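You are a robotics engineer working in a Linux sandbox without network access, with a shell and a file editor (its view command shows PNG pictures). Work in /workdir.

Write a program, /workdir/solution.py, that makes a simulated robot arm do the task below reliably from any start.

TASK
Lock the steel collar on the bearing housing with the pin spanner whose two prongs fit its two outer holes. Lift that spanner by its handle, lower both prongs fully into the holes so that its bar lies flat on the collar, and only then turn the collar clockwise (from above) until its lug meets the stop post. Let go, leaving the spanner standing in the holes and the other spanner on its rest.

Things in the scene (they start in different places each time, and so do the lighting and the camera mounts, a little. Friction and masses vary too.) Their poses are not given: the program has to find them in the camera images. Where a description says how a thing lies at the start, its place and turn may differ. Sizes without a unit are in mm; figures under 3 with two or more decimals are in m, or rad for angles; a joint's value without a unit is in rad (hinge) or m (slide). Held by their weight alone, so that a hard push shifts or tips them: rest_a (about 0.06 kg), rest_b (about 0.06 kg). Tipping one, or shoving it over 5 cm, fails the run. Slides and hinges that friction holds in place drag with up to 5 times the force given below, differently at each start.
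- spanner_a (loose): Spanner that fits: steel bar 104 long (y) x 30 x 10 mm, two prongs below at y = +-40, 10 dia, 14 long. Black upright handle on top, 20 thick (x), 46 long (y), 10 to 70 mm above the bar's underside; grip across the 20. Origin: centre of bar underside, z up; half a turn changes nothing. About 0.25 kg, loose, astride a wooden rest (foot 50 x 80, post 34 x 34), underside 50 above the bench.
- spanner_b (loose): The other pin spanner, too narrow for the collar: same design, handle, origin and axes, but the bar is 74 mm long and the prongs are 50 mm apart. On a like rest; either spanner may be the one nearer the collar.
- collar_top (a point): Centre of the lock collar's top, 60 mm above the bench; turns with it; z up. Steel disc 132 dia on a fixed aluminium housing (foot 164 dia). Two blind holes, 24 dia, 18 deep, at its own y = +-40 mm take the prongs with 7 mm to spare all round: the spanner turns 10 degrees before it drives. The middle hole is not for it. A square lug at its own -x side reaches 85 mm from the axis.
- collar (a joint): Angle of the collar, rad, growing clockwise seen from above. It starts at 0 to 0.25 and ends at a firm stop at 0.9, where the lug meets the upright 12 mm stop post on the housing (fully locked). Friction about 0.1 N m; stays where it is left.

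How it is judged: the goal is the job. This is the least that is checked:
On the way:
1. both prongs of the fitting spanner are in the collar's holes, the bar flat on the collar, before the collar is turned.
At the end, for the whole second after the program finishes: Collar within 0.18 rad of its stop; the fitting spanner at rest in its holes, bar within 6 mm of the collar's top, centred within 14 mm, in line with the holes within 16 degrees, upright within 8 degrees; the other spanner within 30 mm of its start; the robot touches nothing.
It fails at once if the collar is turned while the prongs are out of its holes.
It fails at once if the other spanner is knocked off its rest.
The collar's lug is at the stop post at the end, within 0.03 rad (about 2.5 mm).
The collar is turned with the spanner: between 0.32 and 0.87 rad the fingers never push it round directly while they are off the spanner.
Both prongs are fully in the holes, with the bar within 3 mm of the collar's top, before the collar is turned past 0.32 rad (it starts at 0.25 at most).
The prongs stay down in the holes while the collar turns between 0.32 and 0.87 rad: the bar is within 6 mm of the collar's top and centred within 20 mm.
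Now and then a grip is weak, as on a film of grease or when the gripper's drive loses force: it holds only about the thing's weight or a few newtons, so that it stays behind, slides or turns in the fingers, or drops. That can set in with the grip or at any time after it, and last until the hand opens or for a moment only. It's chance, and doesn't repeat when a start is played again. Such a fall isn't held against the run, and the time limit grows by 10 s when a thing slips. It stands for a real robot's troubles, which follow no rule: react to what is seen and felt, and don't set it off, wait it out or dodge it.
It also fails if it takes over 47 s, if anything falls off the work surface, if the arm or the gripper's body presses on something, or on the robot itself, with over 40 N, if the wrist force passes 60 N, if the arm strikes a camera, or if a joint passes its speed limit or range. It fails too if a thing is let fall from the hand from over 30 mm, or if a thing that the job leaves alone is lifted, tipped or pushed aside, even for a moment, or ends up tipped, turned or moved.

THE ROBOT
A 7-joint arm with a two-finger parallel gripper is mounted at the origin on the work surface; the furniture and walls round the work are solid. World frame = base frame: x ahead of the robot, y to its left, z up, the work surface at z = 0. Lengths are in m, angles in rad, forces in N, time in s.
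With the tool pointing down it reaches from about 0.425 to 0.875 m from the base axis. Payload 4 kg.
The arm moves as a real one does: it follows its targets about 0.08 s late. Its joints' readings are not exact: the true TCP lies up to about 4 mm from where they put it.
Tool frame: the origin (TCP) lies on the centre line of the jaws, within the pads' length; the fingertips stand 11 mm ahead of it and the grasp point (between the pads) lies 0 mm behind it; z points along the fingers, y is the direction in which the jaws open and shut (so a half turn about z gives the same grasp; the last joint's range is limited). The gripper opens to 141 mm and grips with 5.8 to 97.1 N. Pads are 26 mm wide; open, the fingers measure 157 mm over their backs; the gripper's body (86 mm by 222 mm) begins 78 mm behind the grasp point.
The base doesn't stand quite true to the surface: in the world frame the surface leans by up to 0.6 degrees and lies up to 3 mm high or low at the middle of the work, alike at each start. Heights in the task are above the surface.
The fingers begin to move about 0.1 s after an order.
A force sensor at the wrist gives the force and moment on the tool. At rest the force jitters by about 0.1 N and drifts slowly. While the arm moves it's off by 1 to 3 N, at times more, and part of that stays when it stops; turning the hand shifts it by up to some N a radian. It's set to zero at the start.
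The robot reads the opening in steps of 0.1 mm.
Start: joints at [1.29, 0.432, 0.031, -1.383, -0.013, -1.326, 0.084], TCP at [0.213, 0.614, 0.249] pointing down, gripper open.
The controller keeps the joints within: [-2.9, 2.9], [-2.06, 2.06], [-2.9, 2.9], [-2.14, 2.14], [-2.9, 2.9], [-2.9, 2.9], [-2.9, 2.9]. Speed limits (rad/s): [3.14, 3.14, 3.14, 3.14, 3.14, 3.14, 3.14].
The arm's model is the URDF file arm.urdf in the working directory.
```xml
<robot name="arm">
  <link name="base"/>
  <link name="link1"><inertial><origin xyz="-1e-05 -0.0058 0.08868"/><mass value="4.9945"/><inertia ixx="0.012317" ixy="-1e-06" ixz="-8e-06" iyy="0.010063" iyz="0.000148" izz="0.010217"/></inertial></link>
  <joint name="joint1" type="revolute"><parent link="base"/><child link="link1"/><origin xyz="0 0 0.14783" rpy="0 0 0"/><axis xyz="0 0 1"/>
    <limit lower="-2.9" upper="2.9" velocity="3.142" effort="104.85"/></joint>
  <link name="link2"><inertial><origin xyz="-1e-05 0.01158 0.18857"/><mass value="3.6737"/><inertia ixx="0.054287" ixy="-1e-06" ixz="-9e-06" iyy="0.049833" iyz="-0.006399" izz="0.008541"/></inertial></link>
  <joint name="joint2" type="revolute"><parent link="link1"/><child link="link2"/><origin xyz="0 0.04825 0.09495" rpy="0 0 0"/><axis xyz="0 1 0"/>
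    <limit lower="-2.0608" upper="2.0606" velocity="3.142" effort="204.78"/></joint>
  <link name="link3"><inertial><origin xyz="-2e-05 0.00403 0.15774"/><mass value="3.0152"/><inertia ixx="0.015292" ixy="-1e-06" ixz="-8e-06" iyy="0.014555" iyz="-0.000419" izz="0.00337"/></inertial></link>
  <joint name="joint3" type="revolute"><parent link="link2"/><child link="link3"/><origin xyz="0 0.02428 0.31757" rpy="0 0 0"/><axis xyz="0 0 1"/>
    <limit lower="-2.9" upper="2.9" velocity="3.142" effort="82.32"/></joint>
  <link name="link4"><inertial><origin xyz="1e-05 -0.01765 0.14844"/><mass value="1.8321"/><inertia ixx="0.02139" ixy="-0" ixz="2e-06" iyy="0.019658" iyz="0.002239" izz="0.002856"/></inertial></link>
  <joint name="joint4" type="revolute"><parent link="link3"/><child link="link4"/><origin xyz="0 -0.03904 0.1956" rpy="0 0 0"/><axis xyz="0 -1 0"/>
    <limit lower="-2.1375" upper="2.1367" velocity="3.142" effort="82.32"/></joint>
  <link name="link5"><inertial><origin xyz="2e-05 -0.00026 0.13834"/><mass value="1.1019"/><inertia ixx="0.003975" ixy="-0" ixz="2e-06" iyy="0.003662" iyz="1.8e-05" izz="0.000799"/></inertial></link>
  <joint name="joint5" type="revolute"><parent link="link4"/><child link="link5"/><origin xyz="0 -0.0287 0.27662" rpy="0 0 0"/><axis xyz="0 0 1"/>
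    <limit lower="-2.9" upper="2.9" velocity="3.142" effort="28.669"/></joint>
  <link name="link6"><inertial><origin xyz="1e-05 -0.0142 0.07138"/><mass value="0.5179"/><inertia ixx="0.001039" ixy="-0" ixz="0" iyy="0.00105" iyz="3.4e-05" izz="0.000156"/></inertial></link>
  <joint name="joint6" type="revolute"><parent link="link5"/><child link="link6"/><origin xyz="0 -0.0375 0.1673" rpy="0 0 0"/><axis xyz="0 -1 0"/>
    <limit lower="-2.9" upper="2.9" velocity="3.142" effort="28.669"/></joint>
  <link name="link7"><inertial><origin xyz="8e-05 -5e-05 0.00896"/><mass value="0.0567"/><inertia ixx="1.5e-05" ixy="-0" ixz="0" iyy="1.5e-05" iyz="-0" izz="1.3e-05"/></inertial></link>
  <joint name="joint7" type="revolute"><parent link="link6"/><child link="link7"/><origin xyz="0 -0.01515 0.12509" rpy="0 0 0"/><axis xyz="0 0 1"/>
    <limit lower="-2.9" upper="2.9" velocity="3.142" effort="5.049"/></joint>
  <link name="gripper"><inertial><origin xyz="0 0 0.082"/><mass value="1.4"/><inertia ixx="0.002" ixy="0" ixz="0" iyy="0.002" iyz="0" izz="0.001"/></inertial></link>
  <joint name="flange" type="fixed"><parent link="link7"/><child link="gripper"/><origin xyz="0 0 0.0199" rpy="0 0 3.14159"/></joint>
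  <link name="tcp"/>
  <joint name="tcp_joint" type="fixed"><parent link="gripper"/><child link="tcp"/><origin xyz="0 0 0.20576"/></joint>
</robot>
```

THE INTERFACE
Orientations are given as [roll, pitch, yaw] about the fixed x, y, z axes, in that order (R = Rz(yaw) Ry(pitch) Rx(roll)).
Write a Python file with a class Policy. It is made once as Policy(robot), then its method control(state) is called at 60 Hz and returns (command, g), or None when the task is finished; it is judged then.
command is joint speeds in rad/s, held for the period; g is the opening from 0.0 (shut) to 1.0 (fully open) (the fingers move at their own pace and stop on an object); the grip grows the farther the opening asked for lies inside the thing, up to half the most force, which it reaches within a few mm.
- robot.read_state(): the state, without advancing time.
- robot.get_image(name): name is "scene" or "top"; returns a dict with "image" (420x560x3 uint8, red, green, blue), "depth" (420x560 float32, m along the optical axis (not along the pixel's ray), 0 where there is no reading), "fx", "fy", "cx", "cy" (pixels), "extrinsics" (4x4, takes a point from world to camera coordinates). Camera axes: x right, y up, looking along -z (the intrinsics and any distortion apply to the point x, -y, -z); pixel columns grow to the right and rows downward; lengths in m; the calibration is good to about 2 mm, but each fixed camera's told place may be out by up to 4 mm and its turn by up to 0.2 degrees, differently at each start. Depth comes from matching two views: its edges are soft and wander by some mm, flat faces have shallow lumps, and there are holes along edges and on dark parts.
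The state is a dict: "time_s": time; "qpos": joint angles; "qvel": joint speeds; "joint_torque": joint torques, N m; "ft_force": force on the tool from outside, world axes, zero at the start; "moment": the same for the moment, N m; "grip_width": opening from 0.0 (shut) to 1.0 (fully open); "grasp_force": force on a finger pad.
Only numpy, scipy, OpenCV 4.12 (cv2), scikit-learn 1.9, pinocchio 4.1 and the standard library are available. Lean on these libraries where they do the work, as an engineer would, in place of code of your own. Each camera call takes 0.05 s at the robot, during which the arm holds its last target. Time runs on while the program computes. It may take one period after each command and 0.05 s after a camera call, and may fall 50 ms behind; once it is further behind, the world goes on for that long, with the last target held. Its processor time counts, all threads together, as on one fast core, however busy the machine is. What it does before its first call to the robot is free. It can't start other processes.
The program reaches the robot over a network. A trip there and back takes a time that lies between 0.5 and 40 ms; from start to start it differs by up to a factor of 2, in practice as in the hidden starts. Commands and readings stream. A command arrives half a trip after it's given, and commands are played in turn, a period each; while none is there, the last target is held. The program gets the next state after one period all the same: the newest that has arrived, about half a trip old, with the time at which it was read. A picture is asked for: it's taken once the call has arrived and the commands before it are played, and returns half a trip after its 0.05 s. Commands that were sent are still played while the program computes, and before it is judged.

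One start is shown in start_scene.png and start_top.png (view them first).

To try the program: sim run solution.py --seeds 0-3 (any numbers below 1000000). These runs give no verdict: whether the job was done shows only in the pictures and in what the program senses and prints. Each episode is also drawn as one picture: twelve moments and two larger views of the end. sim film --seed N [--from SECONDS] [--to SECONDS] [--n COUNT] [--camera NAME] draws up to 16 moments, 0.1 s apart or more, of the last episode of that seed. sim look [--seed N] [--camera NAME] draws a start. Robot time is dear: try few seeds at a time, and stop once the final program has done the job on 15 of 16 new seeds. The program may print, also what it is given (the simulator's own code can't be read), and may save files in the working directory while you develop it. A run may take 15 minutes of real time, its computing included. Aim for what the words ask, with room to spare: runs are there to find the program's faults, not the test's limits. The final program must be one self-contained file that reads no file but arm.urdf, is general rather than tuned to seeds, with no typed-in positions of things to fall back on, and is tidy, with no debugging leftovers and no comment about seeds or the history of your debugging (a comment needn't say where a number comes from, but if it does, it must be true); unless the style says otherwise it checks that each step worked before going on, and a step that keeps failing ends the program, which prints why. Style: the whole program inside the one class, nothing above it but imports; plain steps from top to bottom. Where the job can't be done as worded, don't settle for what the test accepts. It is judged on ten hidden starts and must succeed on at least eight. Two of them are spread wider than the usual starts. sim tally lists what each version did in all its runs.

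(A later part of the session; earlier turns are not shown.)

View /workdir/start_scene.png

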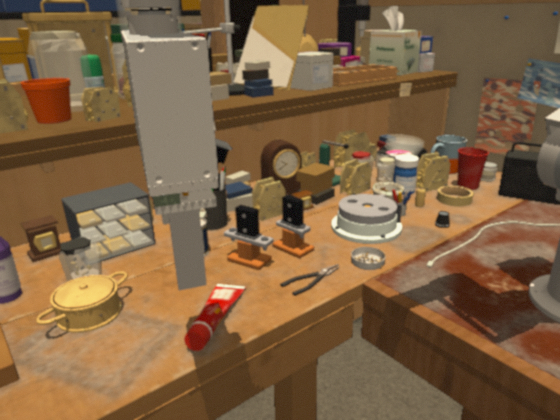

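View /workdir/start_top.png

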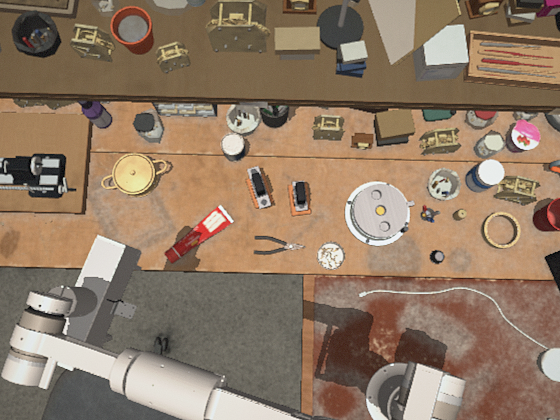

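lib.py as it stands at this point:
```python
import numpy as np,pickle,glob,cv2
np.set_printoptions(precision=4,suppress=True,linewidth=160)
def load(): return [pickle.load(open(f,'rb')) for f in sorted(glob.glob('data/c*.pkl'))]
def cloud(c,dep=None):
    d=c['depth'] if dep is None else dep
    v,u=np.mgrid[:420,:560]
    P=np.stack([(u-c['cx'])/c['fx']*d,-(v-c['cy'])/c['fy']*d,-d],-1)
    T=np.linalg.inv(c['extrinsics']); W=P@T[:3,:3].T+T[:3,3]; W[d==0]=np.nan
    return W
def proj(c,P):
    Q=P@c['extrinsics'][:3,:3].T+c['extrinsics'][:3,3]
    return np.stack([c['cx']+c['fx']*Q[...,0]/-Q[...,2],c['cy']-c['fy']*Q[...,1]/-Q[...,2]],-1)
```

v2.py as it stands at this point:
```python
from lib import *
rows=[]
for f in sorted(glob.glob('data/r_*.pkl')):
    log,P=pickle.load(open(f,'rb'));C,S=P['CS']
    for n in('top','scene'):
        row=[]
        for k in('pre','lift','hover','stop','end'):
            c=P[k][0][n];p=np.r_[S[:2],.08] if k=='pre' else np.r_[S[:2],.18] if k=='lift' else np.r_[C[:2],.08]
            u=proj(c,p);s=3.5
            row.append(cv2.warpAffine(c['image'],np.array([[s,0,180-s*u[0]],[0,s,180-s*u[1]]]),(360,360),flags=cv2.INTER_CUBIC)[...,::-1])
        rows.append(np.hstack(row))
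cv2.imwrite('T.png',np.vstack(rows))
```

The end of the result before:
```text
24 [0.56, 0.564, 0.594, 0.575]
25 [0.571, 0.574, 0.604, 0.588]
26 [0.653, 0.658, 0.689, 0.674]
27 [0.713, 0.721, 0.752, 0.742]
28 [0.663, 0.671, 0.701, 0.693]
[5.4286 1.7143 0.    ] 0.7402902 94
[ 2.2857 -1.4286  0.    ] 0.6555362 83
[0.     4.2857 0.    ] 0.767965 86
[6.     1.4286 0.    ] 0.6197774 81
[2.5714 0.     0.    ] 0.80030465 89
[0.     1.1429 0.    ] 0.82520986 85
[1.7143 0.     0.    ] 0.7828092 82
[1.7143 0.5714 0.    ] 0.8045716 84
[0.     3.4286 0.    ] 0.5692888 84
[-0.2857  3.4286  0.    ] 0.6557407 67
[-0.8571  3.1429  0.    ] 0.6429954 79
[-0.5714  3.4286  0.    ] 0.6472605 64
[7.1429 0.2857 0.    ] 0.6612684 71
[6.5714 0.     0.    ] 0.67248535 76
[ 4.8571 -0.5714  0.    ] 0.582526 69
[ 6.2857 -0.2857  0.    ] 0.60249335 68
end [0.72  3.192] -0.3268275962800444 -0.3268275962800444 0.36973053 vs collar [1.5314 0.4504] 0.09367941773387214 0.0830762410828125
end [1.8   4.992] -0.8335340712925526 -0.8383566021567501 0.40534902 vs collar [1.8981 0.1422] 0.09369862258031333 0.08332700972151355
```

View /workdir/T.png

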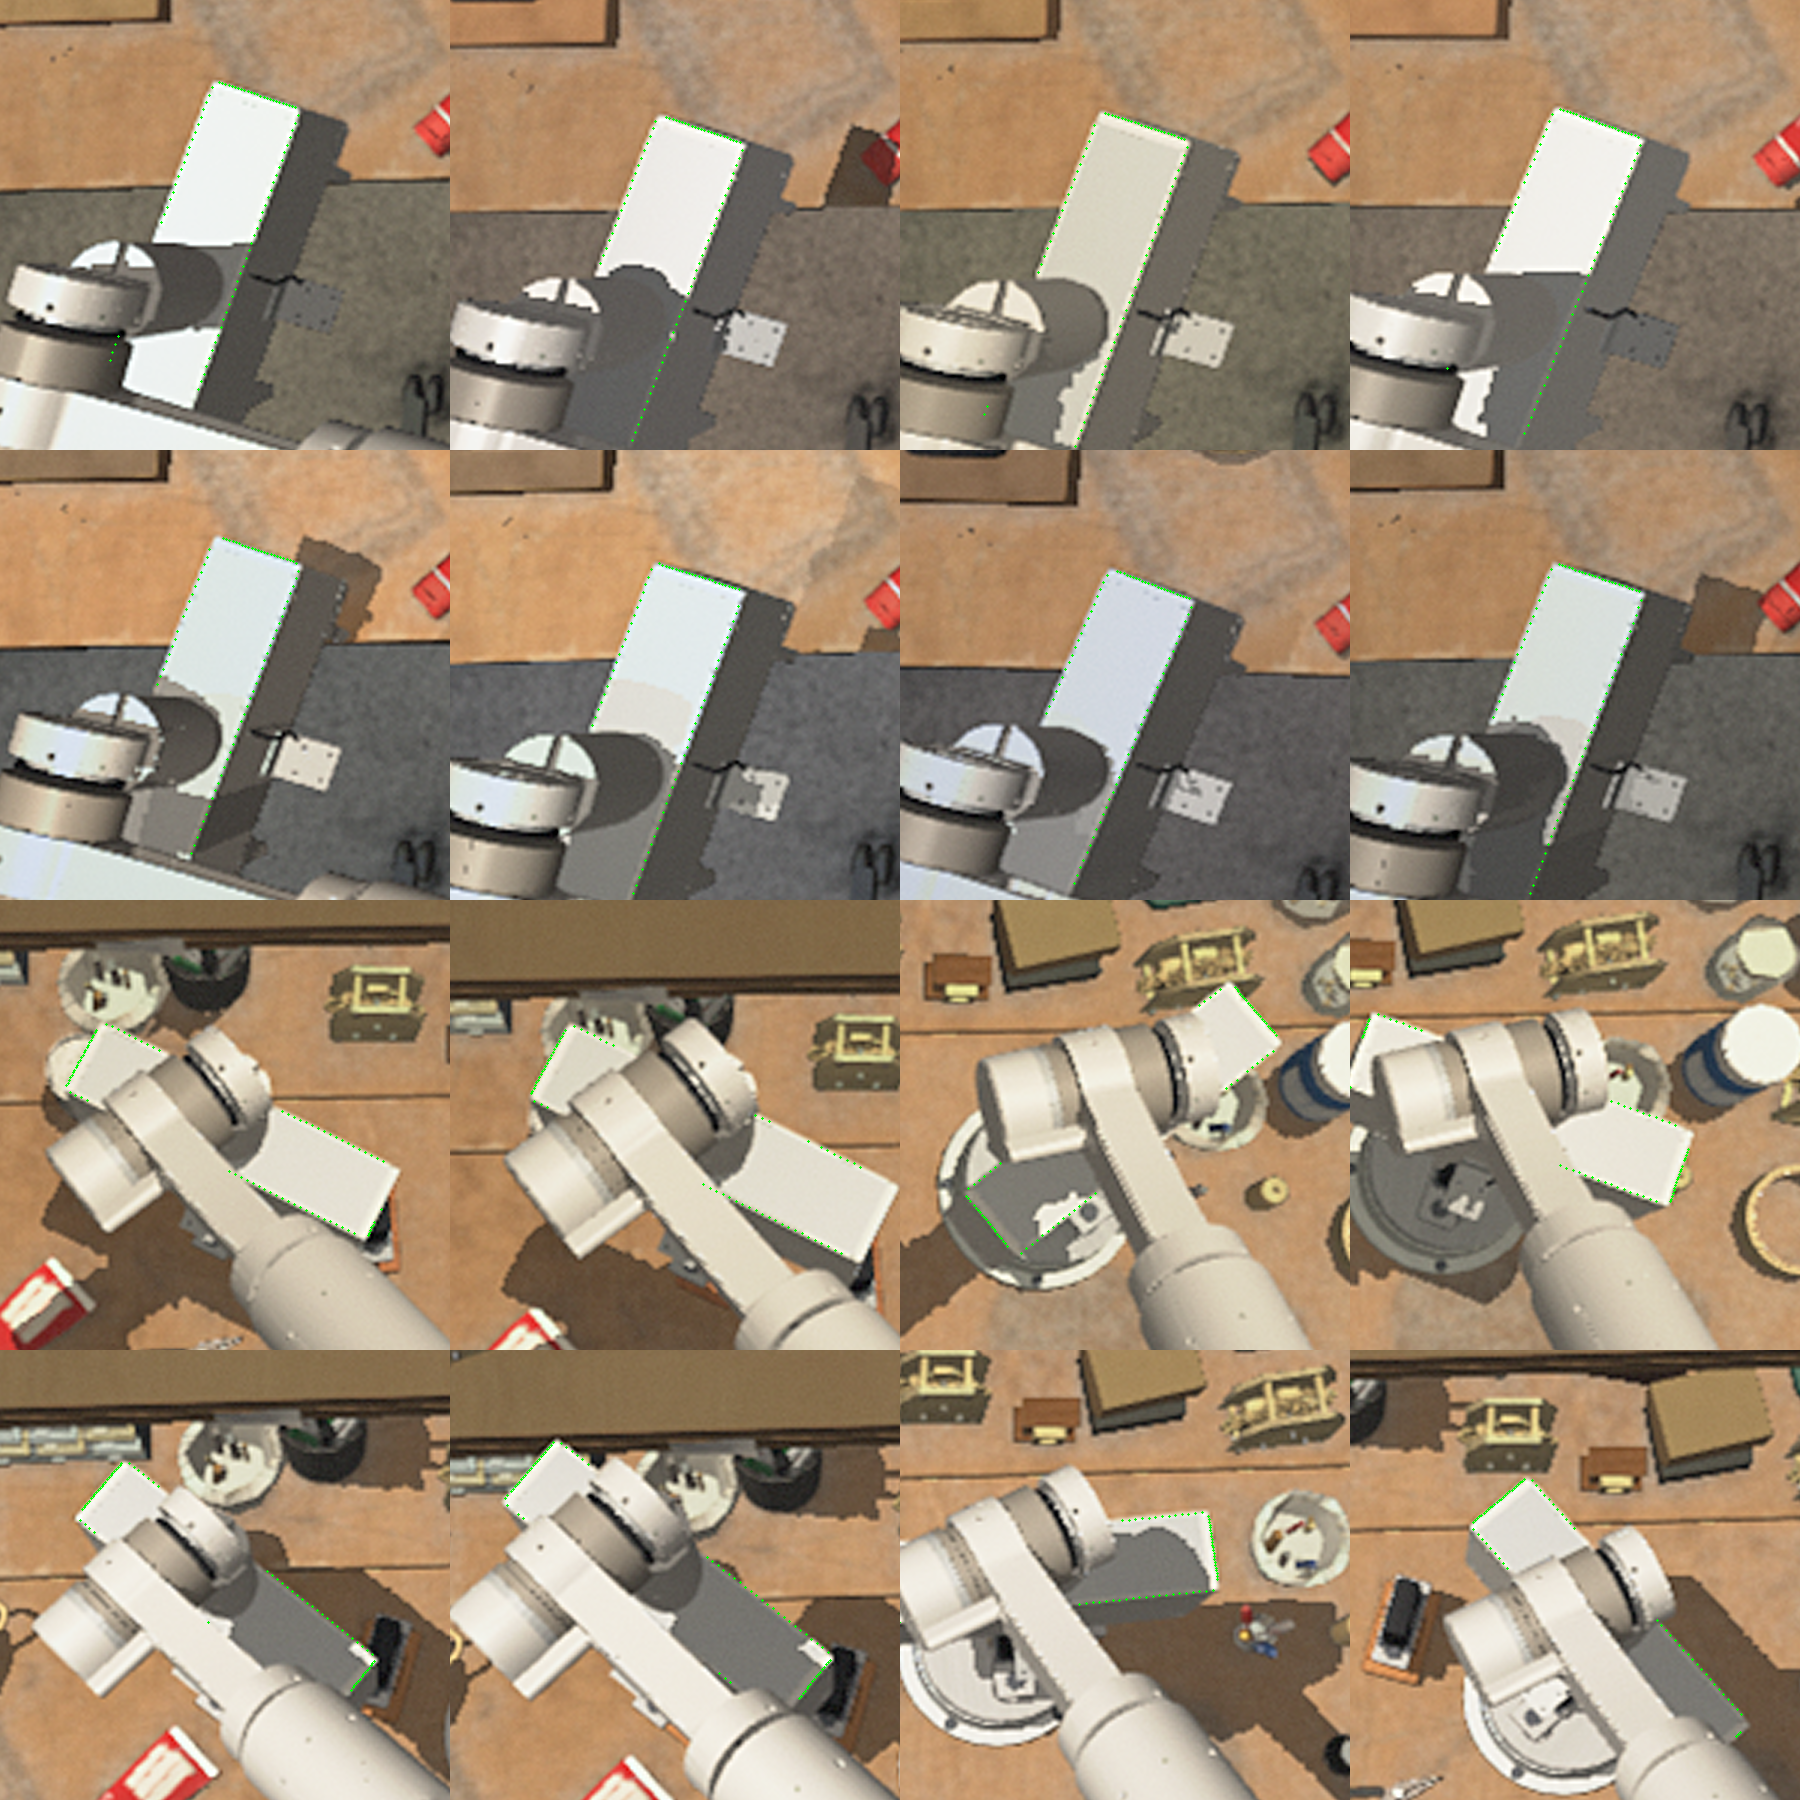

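```bash
cd /workdir; cat > solution.py <<'E'
import cv2
import numpy as np
import pinocchio as pin
from scipy import ndimage
from scipy.spatial import cKDTree


class Policy:
    """Locks the collar with the pin spanner that fits it.

    The job is the generator job(): every yield is one control period.
    A thing's pose is [x, y, z, yaw], its x axis along the bar or the line of the holes.
    A hand pose is [x, y, z, yaw, lean], where lean is a turn about the jaws' axis.
    Both are in the world as the top camera sees it.
    """

    RATE = 60
    REST_TOP, COLLAR_TOP = 0.050, 0.060
    BAR, HANDLE_TOP, PRONG = 0.010, 0.070, 0.014
    HANDLE_WIDTH, JAW_RANGE, JAW_OPEN = 0.020, 0.141, 0.052
    PLAY = np.radians(10)
    LEAST_TURN, MOST_TURN = 0.65, 0.9
    TIP_GAP = 0.005
    # Centre and half size, in the tool frame, of the gripper's body, its bracket and the wrist.
    HAND_BOXES = np.array([[0, 0, -142, 27, 111, 64], [-43, 0, -140, 16, 15, 60],
                           [0, 0, -300, 55, 55, 94]]) / 1000

    class Retry(Exception):
        """A step failed; the hand lets go and the job resumes from a fresh look."""

    class GiveUp(Exception):
        """The job cannot go on."""

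    def __init__(self, robot):
        self.model = pin.buildModelFromUrdf("arm.urdf")
        self.data = self.model.createData()
        self.tcp = self.model.getFrameId("tcp")
        self.robot = robot
        self.opening = self.JAW_OPEN
        self.shift = np.zeros(3)
        self.steps = self.job()

    def control(self, state):
        self.state = state
        try:
            return next(self.steps, None)
        except self.GiveUp as reason:
            print("Giving up:", reason)
            return None

    # ---------------------------------------------------------------- the job

    def job(self):
        self.locate_hand()
        park = self.pose.copy()
        view = self.look("top", 3)
        collar = self.find_collar(view)
        spanner = self.find_spanner(view, collar)

        for _ in range(4):
            seated = self.is_seated(spanner, collar)
            stop_felt = False
            grasp, seat = self.plan(view, spanner, collar, seated)
            try:
                yield from self.take(grasp)
                if not seated:
                    yield from self.carry(view, spanner, grasp, seat)
                    yield from self.insert(spanner, grasp, seat)
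                yield from self.turn(collar)
                stop_felt = True
            except self.Retry as reason:
                print("Trying again:", reason)
            yield from self.withdraw(park)

            view = self.look("top", 3)
            spanner = self.find_spanner(view, collar)
            turned = self.collar_turn(view, collar)
            if stop_felt and self.is_seated(spanner, collar) and turned > self.LEAST_TURN - 0.05:
                print(f"Locked: the collar turned {turned:.2f} rad to its stop.")
                return
        raise self.GiveUp("the collar is not locked after four tries")

    def take(self, grasp):
        """Come down on the handle from above and grip it."""
        above = self.raised(grasp, 0.075)
        self.opening = self.JAW_OPEN
        yield from self.move(above)
        yield from self.settle()
        yield from self.move(above)
        free = self.force()
        if (yield from self.move(grasp, until=lambda: self.force()[2] - free[2] > 10)):
            raise self.Retry("the fingers met something on the way down to the handle")
        yield from self.grip()

    def grip(self):
        """Close on the handle, gently until the pads touch, and check the hold."""
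        for _ in range(3):
            self.opening = min(self.opening, self.HANDLE_WIDTH + 0.014)
            yield from self.wait(0.15)
            while self.opening > self.HANDLE_WIDTH - 0.010:
                self.opening -= 0.06 / self.RATE
                yield from self.step(self.pose)
            yield from self.wait(0.25)
            if self.grip_is_firm():
                return
            self.opening = self.HANDLE_WIDTH + 0.010
            yield from self.wait(0.35)
        raise self.Retry("no firm grip on the handle")

    def carry(self, view, spanner, grasp, seat):
        """Lift the spanner, check that it came along, and bring it over the collar."""
        self.grasp_height = self.hand().translation[2] - spanner[2]
        height = self.carry_height(view, spanner, seat) + self.grasp_height
        yield from self.move(self.raised(grasp, height - grasp[2]), until=self.hand_is_empty)
        yield from self.wait(0.1)
        self.check_held()
        sag = self.sag(spanner[2])
        if sag > 0.010:
            yield from self.move(self.raised(grasp, sag + 0.010))
            yield from self.feel_down(grasp[2])
            raise self.Retry("the spanner slid in the fingers, so it was put back")
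        yield from self.move(self.raised(seat, height - seat[2]), turn_delay=2,
                             until=self.hand_is_empty)
        yield from self.settle()
        self.check_held()

    def insert(self, spanner, grasp, seat):
        """Lower the prongs into the holes until the bar is felt to lie on the collar."""
        sag = max(self.sag(self.COLLAR_TOP), 0)
        ring = 0.006 * np.exp(1j * np.pi / 3 * np.array([0, 3, 1, 4, 2, 5]))
        for offset in [0j, *ring]:
            spot = seat + [offset.real, offset.imag, 0, 0, 0]
            yield from self.move(self.raised(spot, self.PRONG + sag + 0.008),
                                 until=self.hand_is_empty)
            yield from self.wait(0.15)
            touched = yield from self.feel_down(seat[2] - 0.008)
            self.check_held()
            if not touched:
                raise self.GiveUp("the spanner does not reach the collar")
            excess = self.hand().translation[2] - self.grasp_height - self.COLLAR_TOP
            if abs(excess) < 0.002 or (yield from self.reseat(seat)):
                return
            sag = 0
            yield from self.move(self.raised(self.pose, 0.008))
        raise self.GiveUp("the prongs do not go into the holes")

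    def reseat(self, seat):
        """Contact came at an odd height: the prongs missed, or the handle has slid.

        With the jaws just loose the spanner settles, and the fingertips, which
        still overhang the bar, feel how high it lies. True if it is on the collar.
        """
        self.opening = self.HANDLE_WIDTH + 0.003
        yield from self.wait(0.35)
        yield from self.feel_down(seat[2] - self.TIP_GAP - 0.008)
        excess = self.hand().translation[2] + self.TIP_GAP - seat[2]
        yield from self.move(self.raised(self.pose, self.TIP_GAP + 0.001))
        yield from self.grip()
        return excess < 0.005

    def turn(self, collar):
        """Turn clockwise until the stop is felt, yielding to side loads."""
        last_yaw = collar[3] - self.MOST_TURN - self.PLAY - 0.15
        slow_yaw = collar[3] - self.LEAST_TURN - self.PLAY + 0.1
        for _ in range(4):
            start, speed = self.pose.copy(), 0.0
            free_torque = self.state["moment"][2]
            while self.grip_is_firm() and self.state["moment"][2] - free_torque < 0.95:
                if self.pose[3] < last_yaw:
                    raise self.Retry("no stop was felt")
                speed += 0.15 * ((0.45 if self.pose[3] > slow_yaw else 0.15) - speed)
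                load = self.force() - self.unloaded - [0, 0, 2]
                load -= np.clip(load, -1, 1)
                pose = self.pose + np.r_[load * [0.0007, 0.0007, 0.0003], -speed, 0] / self.RATE
                pose[:3] = start[:3] + np.clip(pose[:3] - start[:3], [-0.01, -0.01, -0.002],
                                               [0.01, 0.01, 0.0015])
                yield from self.step(pose)
            yield from self.wait(0.25)
            at_stop = self.grip_is_firm() and self.state["moment"][2] - free_torque > 0.75

            # Unwind only while the prongs still push, so that the collar is not dragged back.
            for _ in range(self.RATE):
                if self.state["moment"][2] - free_torque < 0.7 and self.jaw_error() < 0.001:
                    break
                yield from self.step(self.pose + [0, 0, 0, 0.1 / self.RATE, 0])
            if at_stop:
                return
            print("The handle gave way in the fingers; gripping it afresh.")
            self.opening = self.HANDLE_WIDTH + 0.014
            yield from self.wait(0.35)
            yield from self.grip()
        raise self.Retry("the grip keeps giving way")

    def withdraw(self, park):
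        """Let go, rise clear and leave the top camera's view free."""
        self.opening = self.JAW_OPEN
        yield from self.wait(0.5)
        yield from self.move(self.raised(self.pose, max(0.17 - self.pose[2], 0)))
        yield from self.move(park, turn_delay=2)
        yield from self.settle()

    # --------------------------------------------------------------- planning

    def plan(self, view, spanner, collar, seated):
        """Choose hand poses for the grasp and the seat that are in reach and clear of the shelf."""
        obstacles = view["points"][view["scenery"] & (view["height"] > 0.135)]
        best_room, best = 0.003, None
        for lean in np.radians([0, -4, 4, -8, 8, -12, 12, -16, 16, -20, 20]):
            reach = self.BAR + self.TIP_GAP + 0.011 * np.cos(lean) + 0.013 * abs(np.sin(lean))
            if seated:
                yaws = [collar[3] + self.half_turn(spanner[3] - collar[3])]
            else:
                yaws = [self.half_turn(spanner[3]), self.half_turn(spanner[3]) + np.pi]
            for yaw in yaws:
                grasp = np.r_[spanner[:2], spanner[2] + reach, yaw, lean]
                seat = grasp if seated else np.r_[collar[:2], collar[2] + reach, collar[3], lean]
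                end = np.r_[seat[:3], collar[3] - self.MOST_TURN - self.PLAY, lean]
                route = [*self.between(self.pose, self.raised(grasp, 0.075), 10), grasp,
                         *self.between(self.raised(grasp, 0.05), self.raised(seat, 0.05), 8, 2),
                         *self.between(seat, end, 4), self.raised(end, 0.08)]
                room = min(self.room(route, obstacles), 0.015)
                if room > best_room:
                    best_room, best = room, (grasp, seat)
            if best_room >= 0.015:
                break
        if best is None:
            raise self.GiveUp("no way to hold the spanner is both in reach and clear of the scenery")
        return best

    def room(self, route, obstacles):
        """Least distance from the hand to the obstacles along a route; 0 if out of reach."""
        q, least = self.q, np.inf
        for pose in route:
            q, error = self.solve(pose, q, 6)
            if error > 1e-3 or np.any(abs(q) > self.model.upperPositionLimit - 0.02):
                return 0.0
            near = obstacles[np.linalg.norm(obstacles[:, :2] - pose[:2], axis=1) < 0.3]
            local = (near - pose[:3]) @ self.rotation(pose)
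            for box in self.HAND_BOXES:
                gaps = np.linalg.norm(np.maximum(abs(local - box[:3]) - box[3:], 0), axis=1)
                least = min(least, np.partition(np.r_[gaps, np.ones(5)], 4)[4])
        return least

    def carry_height(self, view, spanner, seat):
        """Height of the bar's underside at which the prongs clear everything on the way."""
        points, height = view["points"][view["scenery"]], view["height"][view["scenery"]]
        way = np.linspace(spanner[:2], seat[:2], 20)
        below = ((cKDTree(way).query(points[:, :2], distance_upper_bound=0.075)[0] < 0.075)
                 & (np.linalg.norm(points[:, :2] - spanner[:2], axis=1) > 0.045) & (height < 0.16))
        return max(np.sort(height[below])[-10], self.COLLAR_TOP) + self.PRONG + 0.025

    @staticmethod
    def half_turn(angle):
        return (angle + np.pi / 2) % np.pi - np.pi / 2

    @staticmethod
    def raised(pose, dz):
        return pose + [0, 0, dz, 0, 0]

    @staticmethod
    def blend(a, b, share, turn_delay):
        return a + (b - a) * share ** np.array([1, 1, 1, turn_delay, 1])

    def between(self, a, b, count, turn_delay=1):
        return [self.blend(a, b, share, turn_delay) for share in np.linspace(0, 1, count)]

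    # ----------------------------------------------------------------- motion

    @staticmethod
    def rotation(pose):
        return pin.rpy.rpyToMatrix(np.pi, pose[4], pose[3])

    def tool(self, q):
        pin.framesForwardKinematics(self.model, self.data, q)
        return self.data.oMf[self.tcp].copy()

    def hand(self):
        return self.tool(self.state["qpos"])

    def solve(self, pose, q, rounds):
        """Inverse kinematics with joint 3 held still; returns the joints and the last error."""
        for _ in range(rounds):
            now = self.tool(q)
            error = np.r_[pose[:3] - self.shift - now.translation,
                          pin.log3(self.rotation(pose) @ now.rotation.T)]
            jacobian = pin.computeFrameJacobian(self.model, self.data, q, self.tcp,
                                                pin.LOCAL_WORLD_ALIGNED)
            jacobian[:, 2] = 0
            q = q + np.linalg.lstsq(jacobian, error, rcond=None)[0]
        return q, np.linalg.norm(error)

    def step(self, pose):
        limit = self.model.upperPositionLimit - 0.005
        goal = np.clip(self.solve(pose, self.q, 2)[0], -limit, limit)
        speed = np.clip((goal - self.q) * self.RATE, -2.4, 2.4)
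        self.q, self.pose = self.q + speed / self.RATE, pose
        yield speed, self.opening / self.JAW_RANGE

    def move(self, goal, turn_delay=1, until=lambda: False):
        """Minimum-jerk move; True if `until` cut it short."""
        start = self.pose
        distance, angle = np.linalg.norm((goal - start)[:3]), abs(goal - start)[3:].max()
        duration = max(0.2, 2.6 * distance ** 0.5, 1.1 * angle * turn_delay ** 0.5)
        for u in np.linspace(0, 1, int(duration * self.RATE) + 1)[1:]:
            if until():
                return True
            share = u ** 3 * (10 - 15 * u + 6 * u * u)
            yield from self.step(self.blend(start, goal, share, turn_delay))
        return False

    def wait(self, seconds):
        for _ in range(int(seconds * self.RATE)):
            yield from self.step(self.pose)

    def settle(self):
        yield from self.wait(0.3)
        self.locate_hand()

    def feel_down(self, lowest):
        """Sink slowly until something bears the hand; False if nothing does."""
        free = self.force()
        while self.pose[2] > lowest:
            if self.force()[2] - free[2] > 5:
                yield from self.wait(0.2)
                if self.force()[2] - free[2] > 4:
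                    return True
            yield from self.step(self.raised(self.pose, -0.012 / self.RATE))
        return False

    # ------------------------------------------------------------------ touch

    def force(self):
        return self.state["ft_force"]

    def jaw_error(self):
        return self.state["grip_width"] * self.JAW_RANGE - self.HANDLE_WIDTH

    def grip_is_firm(self):
        return abs(self.jaw_error()) < 0.002 and self.state["grasp_force"] > 25

    def hand_is_empty(self):
        return self.jaw_error() < -0.005

    def check_held(self):
        if self.hand_is_empty():
            raise self.Retry("the spanner slipped out of the fingers")

    # ------------------------------------------------------------------ sight

    def look(self, camera, frames=1):
        """Average some frames; add world points, heights above the bench and a scenery mask."""
        shots = [self.robot.get_image(camera) for _ in range(frames)]
        view = dict(shots[0])
        view["image"] = np.mean([s["image"] for s in shots], axis=0, dtype=np.float32)
        view["log"] = np.log(view["image"] + 20)
        depths = np.array([s["depth"] for s in shots])
        depth = view["depth"] = depths.sum(0) / np.maximum((depths > 0).sum(0), 1)
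        rows, cols = np.indices(depth.shape)
        rays = np.stack([(cols - view["cx"]) / view["fx"], (view["cy"] - rows) / view["fy"],
                         -np.ones(depth.shape)], axis=-1)
        to_world = view["to_world"] = np.linalg.inv(view["extrinsics"])
        points = view["points"] = rays * depth[..., None] @ to_world[:3, :3].T + to_world[:3, 3]
        if frames > 1:
            radius = np.hypot(points[..., 0], points[..., 1])
            view["scenery"] = (depth > 0) & (radius > 0.2) & (radius < 0.95) & ~self.arm_mask(points)
            z = points[..., 2]
            view["height"] = z - np.median(z[view["scenery"] & (abs(z) < 0.015)])
        return view

    def arm_mask(self, points):
        """Pixels that show the arm itself, with the soft edges round it."""
        tip = self.hand().translation
        joints = np.array([frame.translation for frame in self.data.oMi] + [tip])
        bones = np.linspace(joints[:-1], joints[1:], 6).reshape(-1, 3)
        high = points[..., 2] > 0.2
        mask = np.zeros(high.shape, np.uint8)
        mask[high] = cKDTree(bones).query(points[high], distance_upper_bound=0.14)[0] < 0.14
        return cv2.dilate(mask, np.ones((15, 15))) > 0

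    @staticmethod
    def sample(view, channel, points):
        """Values of an image at the pixels where a 2-D array of world points appears."""
        local = points @ view["extrinsics"][:3, :3].T + view["extrinsics"][:3, 3]
        cols = view["cx"] - view["fx"] * local[..., 0] / local[..., 2]
        rows = view["cy"] + view["fy"] * local[..., 1] / local[..., 2]
        return cv2.remap(channel, cols.astype(np.float32), rows.astype(np.float32), cv2.INTER_LINEAR)

    # An outline is rows of [point in mm, unit normal]; the normal points to the brighter side.

    @staticmethod
    def line(start, end, normal, count):
        return np.c_[np.linspace(start, end, count), np.tile(normal, (count, 1))]

    @staticmethod
    def circle(centre, radius, outward, count):
        angles = np.linspace(0, 2 * np.pi, count, endpoint=False)
        normals = np.c_[np.cos(angles), np.sin(angles), np.zeros(count)]
        return np.c_[centre + radius * normals, outward * normals]

    @staticmethod
    def both_ends(*parts):
        half = np.vstack(parts)
        return np.vstack([half, half * [-1, -1, 1, -1, -1, 1]])

    def spanner_outline(self, half_length, prong):
        return self.both_ends(
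            self.line([half_length, -12, 10], [half_length, 12, 10], [-1, 0, 0], 8),
            self.line([26, 15, 10], [half_length - 2, 15, 10], [0, -1, 0], 8),
            self.line([26, -15, 10], [half_length - 2, -15, 10], [0, 1, 0], 8),
            self.circle([prong, 0, 10], 7.5, 1, 12),
            self.line([-20, 10, 70], [20, 10, 70], [0, 1, 0], 6),
            self.line([23, -7, 70], [23, 7, 70], [1, 0, 0], 3))

    def lug_outline(self):
        return np.vstack([self.line([-5, -85, 0], [5, -85, 0], [0, 1, 0], 4),
                          self.line([6, -70, 0], [6, -83, 0], [-1, 0, 0], 5),
                          self.line([-6, -70, 0], [-6, -83, 0], [1, 0, 0], 5)])

    def fit(self, view, outline, pose, span, yaw_span, yaw_count):
        """Coarse-to-fine search for the pose at which an outline lies on the image's edges."""
        blue = np.ascontiguousarray(view["log"][..., 2])
        x, y, z = np.vstack([outline[:, :3] + s * outline[:, 3:] for s in (1.8, -1.8)]).T / 1000
        for _ in range(4):
            shifts = np.unique(np.linspace(-span, span, 7))
            turns = np.linspace(-yaw_span, yaw_span, yaw_count)
            poses = pose + np.stack(np.meshgrid(shifts, shifts, [0], turns), -1).reshape(-1, 4)
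            cos, sin = np.cos(poses[:, 3:]), np.sin(poses[:, 3:])
            points = np.stack([cos * x - sin * y, sin * x + cos * y, 0 * cos + z], -1)
            bright, dark = np.hsplit(self.sample(view, blue, points + poses[:, None, :3]), 2)
            scores = np.tanh((bright - dark) / 0.4).mean(1)
            pose = poses[scores.argmax()]
            span, yaw_span, yaw_count = span / 2.5, 2.5 * yaw_span / (yaw_count - 1), 7
        return pose, scores.max()

    def find_collar(self, view):
        """Of the broad flat tops at the collar's height, the one whose holes and lug fit best."""
        flat = (view["scenery"] & (abs(view["height"] - 0.055) < 0.02)).astype(np.uint8)
        flat = cv2.morphologyEx(flat, cv2.MORPH_CLOSE, np.ones((3, 3)))
        radius = cv2.distanceTransform(flat, cv2.DIST_L2, 5) * view["depth"] / view["fx"]
        cores, count = ndimage.label(radius > 0.052)
        outline = np.vstack([self.both_ends(self.circle([40, 0, 0], 12, 1, 24)), self.lug_outline(),
                             self.circle([0, 0, 0], 12, 1, 16), self.circle([0, 0, 0], 66, -1, 40)])
        fits = []
        for label in range(1, count + 1):
            centre = np.median(view["points"][cores == label], axis=0)
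            fits.append(self.fit(view, outline, np.r_[centre[:2], self.COLLAR_TOP, 0], 0.009, np.pi, 61))
        pose, score = max(fits, key=lambda f: f[1], default=(None, 0))
        if score < 0.25:
            raise self.GiveUp("the collar is not in sight")
        pose, _ = self.fit(view, outline, pose, 0.003, 0.06, 7)
        self.lug_yaw = pose[3]
        return np.r_[pose[:3], self.half_turn(pose[3] - 0.4) + 0.4]

    def find_spanner(self, view, collar):
        """Of the upright black handles, the one whose bar is the long one."""
        dark = view["scenery"] & (view["image"].max(-1) < 110)
        tops, count = ndimage.label(dark & (abs(view["height"] - 0.122) < 0.028))
        sizes = np.bincount(tops.ravel())
        fits = []
        for label in np.flatnonzero((sizes > 40) & (sizes < 450)):
            top = view["points"][tops == label][:, :2]
            axis = np.linalg.eigh(np.cov(top.T))[1][:, 1]
            on_collar = np.linalg.norm(top.mean(0) - collar[:2]) < 0.05
            guess = np.r_[top.mean(0), self.COLLAR_TOP if on_collar else self.REST_TOP,
                          np.arctan2(axis[1], axis[0])]
            pose, score = self.fit(view, self.spanner_outline(52, 40), guess, 0.010, 0.4, 11)
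            short_score = self.fit(view, self.spanner_outline(37, 25), guess, 0.010, 0.4, 11)[1]
            if on_collar or score > max(short_score, 0.4):
                fits.append((score + on_collar, pose))
        if not fits:
            raise self.GiveUp("the long spanner is not standing upright anywhere in sight")
        return max(fits, key=lambda f: f[0])[1]

    def is_seated(self, spanner, collar):
        return np.linalg.norm(spanner[:2] - collar[:2]) < 0.010

    def collar_turn(self, view, collar):
        """How far the lug has moved clockwise since the start."""
        guess = np.r_[collar[:3], self.lug_yaw - self.MOST_TURN / 2]
        return self.lug_yaw - self.fit(view, self.lug_outline(), guess, 0, 0.52, 53)[0][3]

    def locate_hand(self):
        """With the arm at rest, measure the top camera's offset from the top of the gripper's body."""
        view, hand = self.look("top"), self.hand()
        outline = self.both_ends(self.line([27, -107, -206], [27, 107, -206], [1, 0, 0], 50),
                                 self.line([-24, 111, -206], [24, 111, -206], [0, 1, 0], 25))
        points = outline[:, :3] / 1000 @ hand.rotation.T + hand.translation
        normals = outline[:, 3:] @ hand.rotation.T
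        z = view["points"][..., 2].astype(np.float32)
        seen = abs(self.sample(view, z, (points - 0.008 * normals)[None])[0] - points[:, 2]) < 0.03
        if seen.sum() > 30:
            shift = np.zeros(3)
            for span in (0.012, 0.002):
                steps = np.linspace(-span, span, 17)
                shifts = shift + np.stack(np.meshgrid(steps, steps, [0]), -1).reshape(-1, 1, 3)
                inner, outer = (self.sample(view, view["log"], (points + s * normals)[seen] + shifts)
                                for s in (-0.0012, 0.0012))
                scores = np.tanh(np.linalg.norm(inner - outer, axis=-1) / 0.7).mean(1)
                shift = shifts[scores.argmax(), 0]
            if scores.max() > 0.4:
                self.shift = shift
        _, lean, yaw = pin.rpy.matrixToRpy(hand.rotation)
        if hasattr(self, "pose"):
            yaw += 2 * np.pi * np.round((self.pose[3] - yaw) / (2 * np.pi))
        self.q = self.state["qpos"].copy()
        self.pose = np.r_[hand.translation + self.shift, yaw, lean]
        self.unloaded = self.force() + [0, 0, 0 if self.jaw_error() > 0.01 else 2.5]

    def sag(self, floor):
        """How far the bar hangs below where it was gripped, by the scene camera's depth."""
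        view, hand = self.look("scene"), self.hand().translation
        along = np.array([np.cos(self.pose[3]), np.sin(self.pose[3]), 0])
        along *= np.sign(along @ (view["to_world"][:3, 3] - hand))
        points = view["points"].reshape(-1, 3) - hand
        near_end = ((abs(points @ along - 0.045) < 0.014) & (abs(points @ np.cross(along, [0, 0, 1])) < 0.02)
                    & (points[:, 2] < 0.01) & (points[:, 2] > floor + 0.008 - hand[2]))
        if near_end.sum() < 15:
            return 0.0
        return self.BAR - self.grasp_height - np.percentile(points[near_end, 2], 70)
E
cat > dbg.py <<'E'


import pickle, os, inspect, functools
np.set_printoptions(precision=4,suppress=True,linewidth=160)
_P=Policy
class Policy(_P):
    def __init__(s,r):
        s.log=[];s.tag='';s.pics=[];s.info=[];super().__init__(r)
    def control(s,st):
        try: c=super().control(st)
        except Exception:
            import traceback;traceback.print_exc();c=None
        if c is None: pickle.dump((s.log,s.pics,s.info),open('/workdir/data/d_%.4f_%d.pkl'%(getattr(s,'lug_yaw',0),os.getpid()),'wb'));print('file d_%.4f_%d'%(getattr(s,'lug_yaw',0),os.getpid()))
        else:
            s.log.append((s.tag,st,s.pose-np.r_[s.shift,0,0],s.hand().homogeneous))
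            c=s.tamper(c)
        return c
    def tamper(s,c): return c
    def look(s,cam,frames=1):
        v=super().look(cam,frames);s.pics.append((s.tag,cam,frames,s.state,{k:(v[k].astype(np.uint8) if k=='image' else v[k]) for k in('image','depth','fx','fy','cx','cy','extrinsics')}));return v
    def locate_hand(s):
        super().locate_hand();print('  %.1f shift'%s.state['time_s'],s.shift[:2]*1000)
    def feel_down(s,l):
        r=yield from super().feel_down(l);print('  %.1f felt'%s.state['time_s'],r,'z %.4f'%s.hand().translation[2],'excess %.4f'%(s.hand().translation[2]-s.grasp_height-.06),s.force());return r
def _w(n):
    f=getattr(_P,n)
    if inspect.isgeneratorfunction(f):
        def g(s,*a,**k):
            o=s.tag;s.tag=n;r=yield from f(s,*a,**k);s.tag=o;return r
    else:
        def g(s,*a,**k):
            r=f(s,*a,**k);print('  %.1f'%s.state['time_s'],n,*(r if isinstance(r,tuple) else [np.round(r,4) if not isinstance(r,dict) else r]));s.info.append((n,r));return r
    setattr(Policy,n,g)
for n in 'take grip carry insert reseat turn withdraw plan carry_height find_collar find_spanner sag collar_turn stand_up'.split():
    if hasattr(_P,n): _w(n)
E
cat > off.py <<'E'
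from lib import *
import time
exec(open('solution.py').read())
class R:
    def __init__(s,d):s.d=d;s.i=0
    def get_image(s,n): s.i+=1;return s.d[n][s.i%3] if isinstance(s.d[n],list) else s.d[n]
for d in load():
    t=time.process_time();p=Policy(R(d));p.state=d['state'];p.locate_hand();v=p.look('top',3);C=p.find_collar(v);S=p.find_spanner(v,C);t1=time.process_time()
    g,s=p.plan(v,S,C,False);print(p.shift,g,s,'%.3f %.2f %.2f'%(p.carry_height(v,S,s),t1-t,time.process_time()-t1))
for f in sorted(glob.glob('data/r_*.pkl')):
    log,P=pickle.load(open(f,'rb'));C,S=P['CS']
    for k in('lift','hover'):
        p=Policy(R(P[k][0]));p.state=P[k][1];p.locate_hand();p.grasp_height=.0332;print(k,p.shift,p.sag(.06))
    p=Policy(R(P['end'][0]));p.state=P['end'][1];p.lug_yaw=C[3];v=p.look('top',3);print(p.find_spanner(v,C),C,p.collar_turn(v,C))
E
python3 off.py
```

```text
[0.0058 0.002  0.    ] [ 0.5015  0.3845  0.076  -0.6997  0.    ] [0.4427 0.1449 0.086  0.0731 0.    ] 0.159 0.25 0.14
[ 0.0025 -0.0015  0.    ] [ 0.4752  0.3453  0.076  -0.5836  0.    ] [0.4864 0.1007 0.086  0.2586 0.    ] 0.157 0.14 0.14
[0.0003 0.0045 0.    ] [ 0.4948  0.3015  0.076  -0.4868  0.    ] [0.4511 0.0378 0.086  0.6494 0.    ] 0.162 0.15 0.15
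[0.0063 0.0015 0.    ] [0.5387 0.3294 0.076  0.2947 0.    ] [0.4555 0.067  0.086  0.1188 0.    ] 0.159 0.13 0.15
[0.0025 0.0003 0.    ] [0.5461 0.3178 0.0792 2.4178 0.2793] [0.4189 0.0358 0.0892 0.2461 0.2793] 0.103 0.18 1.05
[0.     0.0015 0.    ] [ 0.4992  0.299   0.076  -0.1664  0.    ] [ 0.4992  0.1382  0.086  -0.0179  0.    ] 0.105 0.14 0.16
[0.002  0.0003 0.    ] [ 0.5045  0.2567  0.076  -0.3008  0.    ] [0.453  0.0289 0.086  0.3367 0.    ] 0.103 0.14 0.16
[0.002  0.0005 0.    ] [0.5058 0.3648 0.076  0.2845 0.    ] [0.4507 0.0517 0.086  0.2504 0.    ] 0.161 0.16 0.16
lift [0.0003 0.0032 0.    ] 0.005035876532602339
hover [-0.0008  0.003   0.    ] 0.007231107815355742
[0.4525 0.0383 0.06   2.8143] [0.4511 0.0378 0.06   0.6465] 0.8339930555555556
lift [0.0065 0.0003 0.    ] 0.0016661574401600314
hover [ 0.0053 -0.0005  0.    ] 0.006725488565655958
[0.4445 0.1451 0.06   2.307 ] [0.4426 0.1449 0.06   0.0717] 0.7763078703703703
```

```bash
cd /workdir; cat > off2.py <<'E'
exec(open('off.py').read().split('for d in load')[0])
d=load()[4]
p=Policy(R(d));p.state=d['state'];p.locate_hand();v=p.look('top',3);C=p.find_collar(v);S=p.find_spanner(v,C)
f=p.room
def room(r,o):
    a=f(r,o);print('%.2f %.2f %.4f'%(r[10][3],r[10][4],a),len(o),np.round([min(f([x],o),.099)*1000 for x in r[7:]]).astype(int));return a
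p.room=room;p.plan(v,S,C,False)
E
python3 off2.py
```

```text
-0.72 0.00 0.0000 47627 [99 48  0  0  0 12 34 58 92 99  0  0  0  0  0  0  0]
2.42 0.00 0.0000 47627 [53 23  0  0  0  8 17 29 46 63  0  0  0  0  0  0  0]
-0.72 -0.07 0.0000 47627 [99 54  3  6  4 20 43 66 99  0  0  0  0  0  0  0  0]
2.42 -0.07 0.0000 47627 [49 19  0  0  0  2 11 25 43  0  0  0  0  0  0  0  0]
-0.72 0.07 0.0000 47627 [99 41  0  0  0  4 25 50 82 99  0  0  0  0  0  0  0]
2.42 0.07 0.0032 47627 [57 27  3  6  4 15 23 34 48 59  0  0  0  0  0  0  0]
-0.72 -0.14 0.0000 47627 [99 60  8 15 11 28 52 74 99  0  0  0  0  0  0  0  0]
2.42 -0.14 0.0000 47627 [46 14  0  0  0  0  6 22 42  0  0  0  0  0  0  0  0]
-0.72 0.14 0.0000 47627 [96 34  0  0  0  0 15 41 71 94  0  0  0  0  0  0  0]
2.42 0.14 0.0083 47627 [60 31  8 15 11 22 30 39 50 57 81  0  0  0  0  0  0]
-0.72 -0.21 0.0000 47627 [99 66 14 24 17 35 57 81 99  0  0  0  0  0  0  0  0]
2.42 -0.21 0.0000 47627 [43 10  0  0  0  0  1 18  0  0  0  0  0  0  0  0  0]
-0.72 0.21 0.0000 47627 [90 26  0  0  0  0  6 33 60 80 99  0  0  0  0  0  0]
2.42 0.21 0.0138 47627 [63 35 14 24 17 29 37 44 52 55 72  0  0  0  0  0  0]
-0.72 -0.28 0.0000 47627 [99 70 19 33 23 41 61 87  0  0  0  0  0  0  0  0  0]
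2.42 -0.28 0.0000 47627 [40  4  0  0  0  0  0  0  0  0  0  0  0  0  0  0  0]
-0.72 0.28 0.0000 47627 [83 19  0  0  0  0  0 24 48 65 90  0  0  0  0  0  0]
2.42 0.28 0.0187 47627 [66 39 19 33 23 35 43 48 54 53 64  0  0  0  0  0  0]
```

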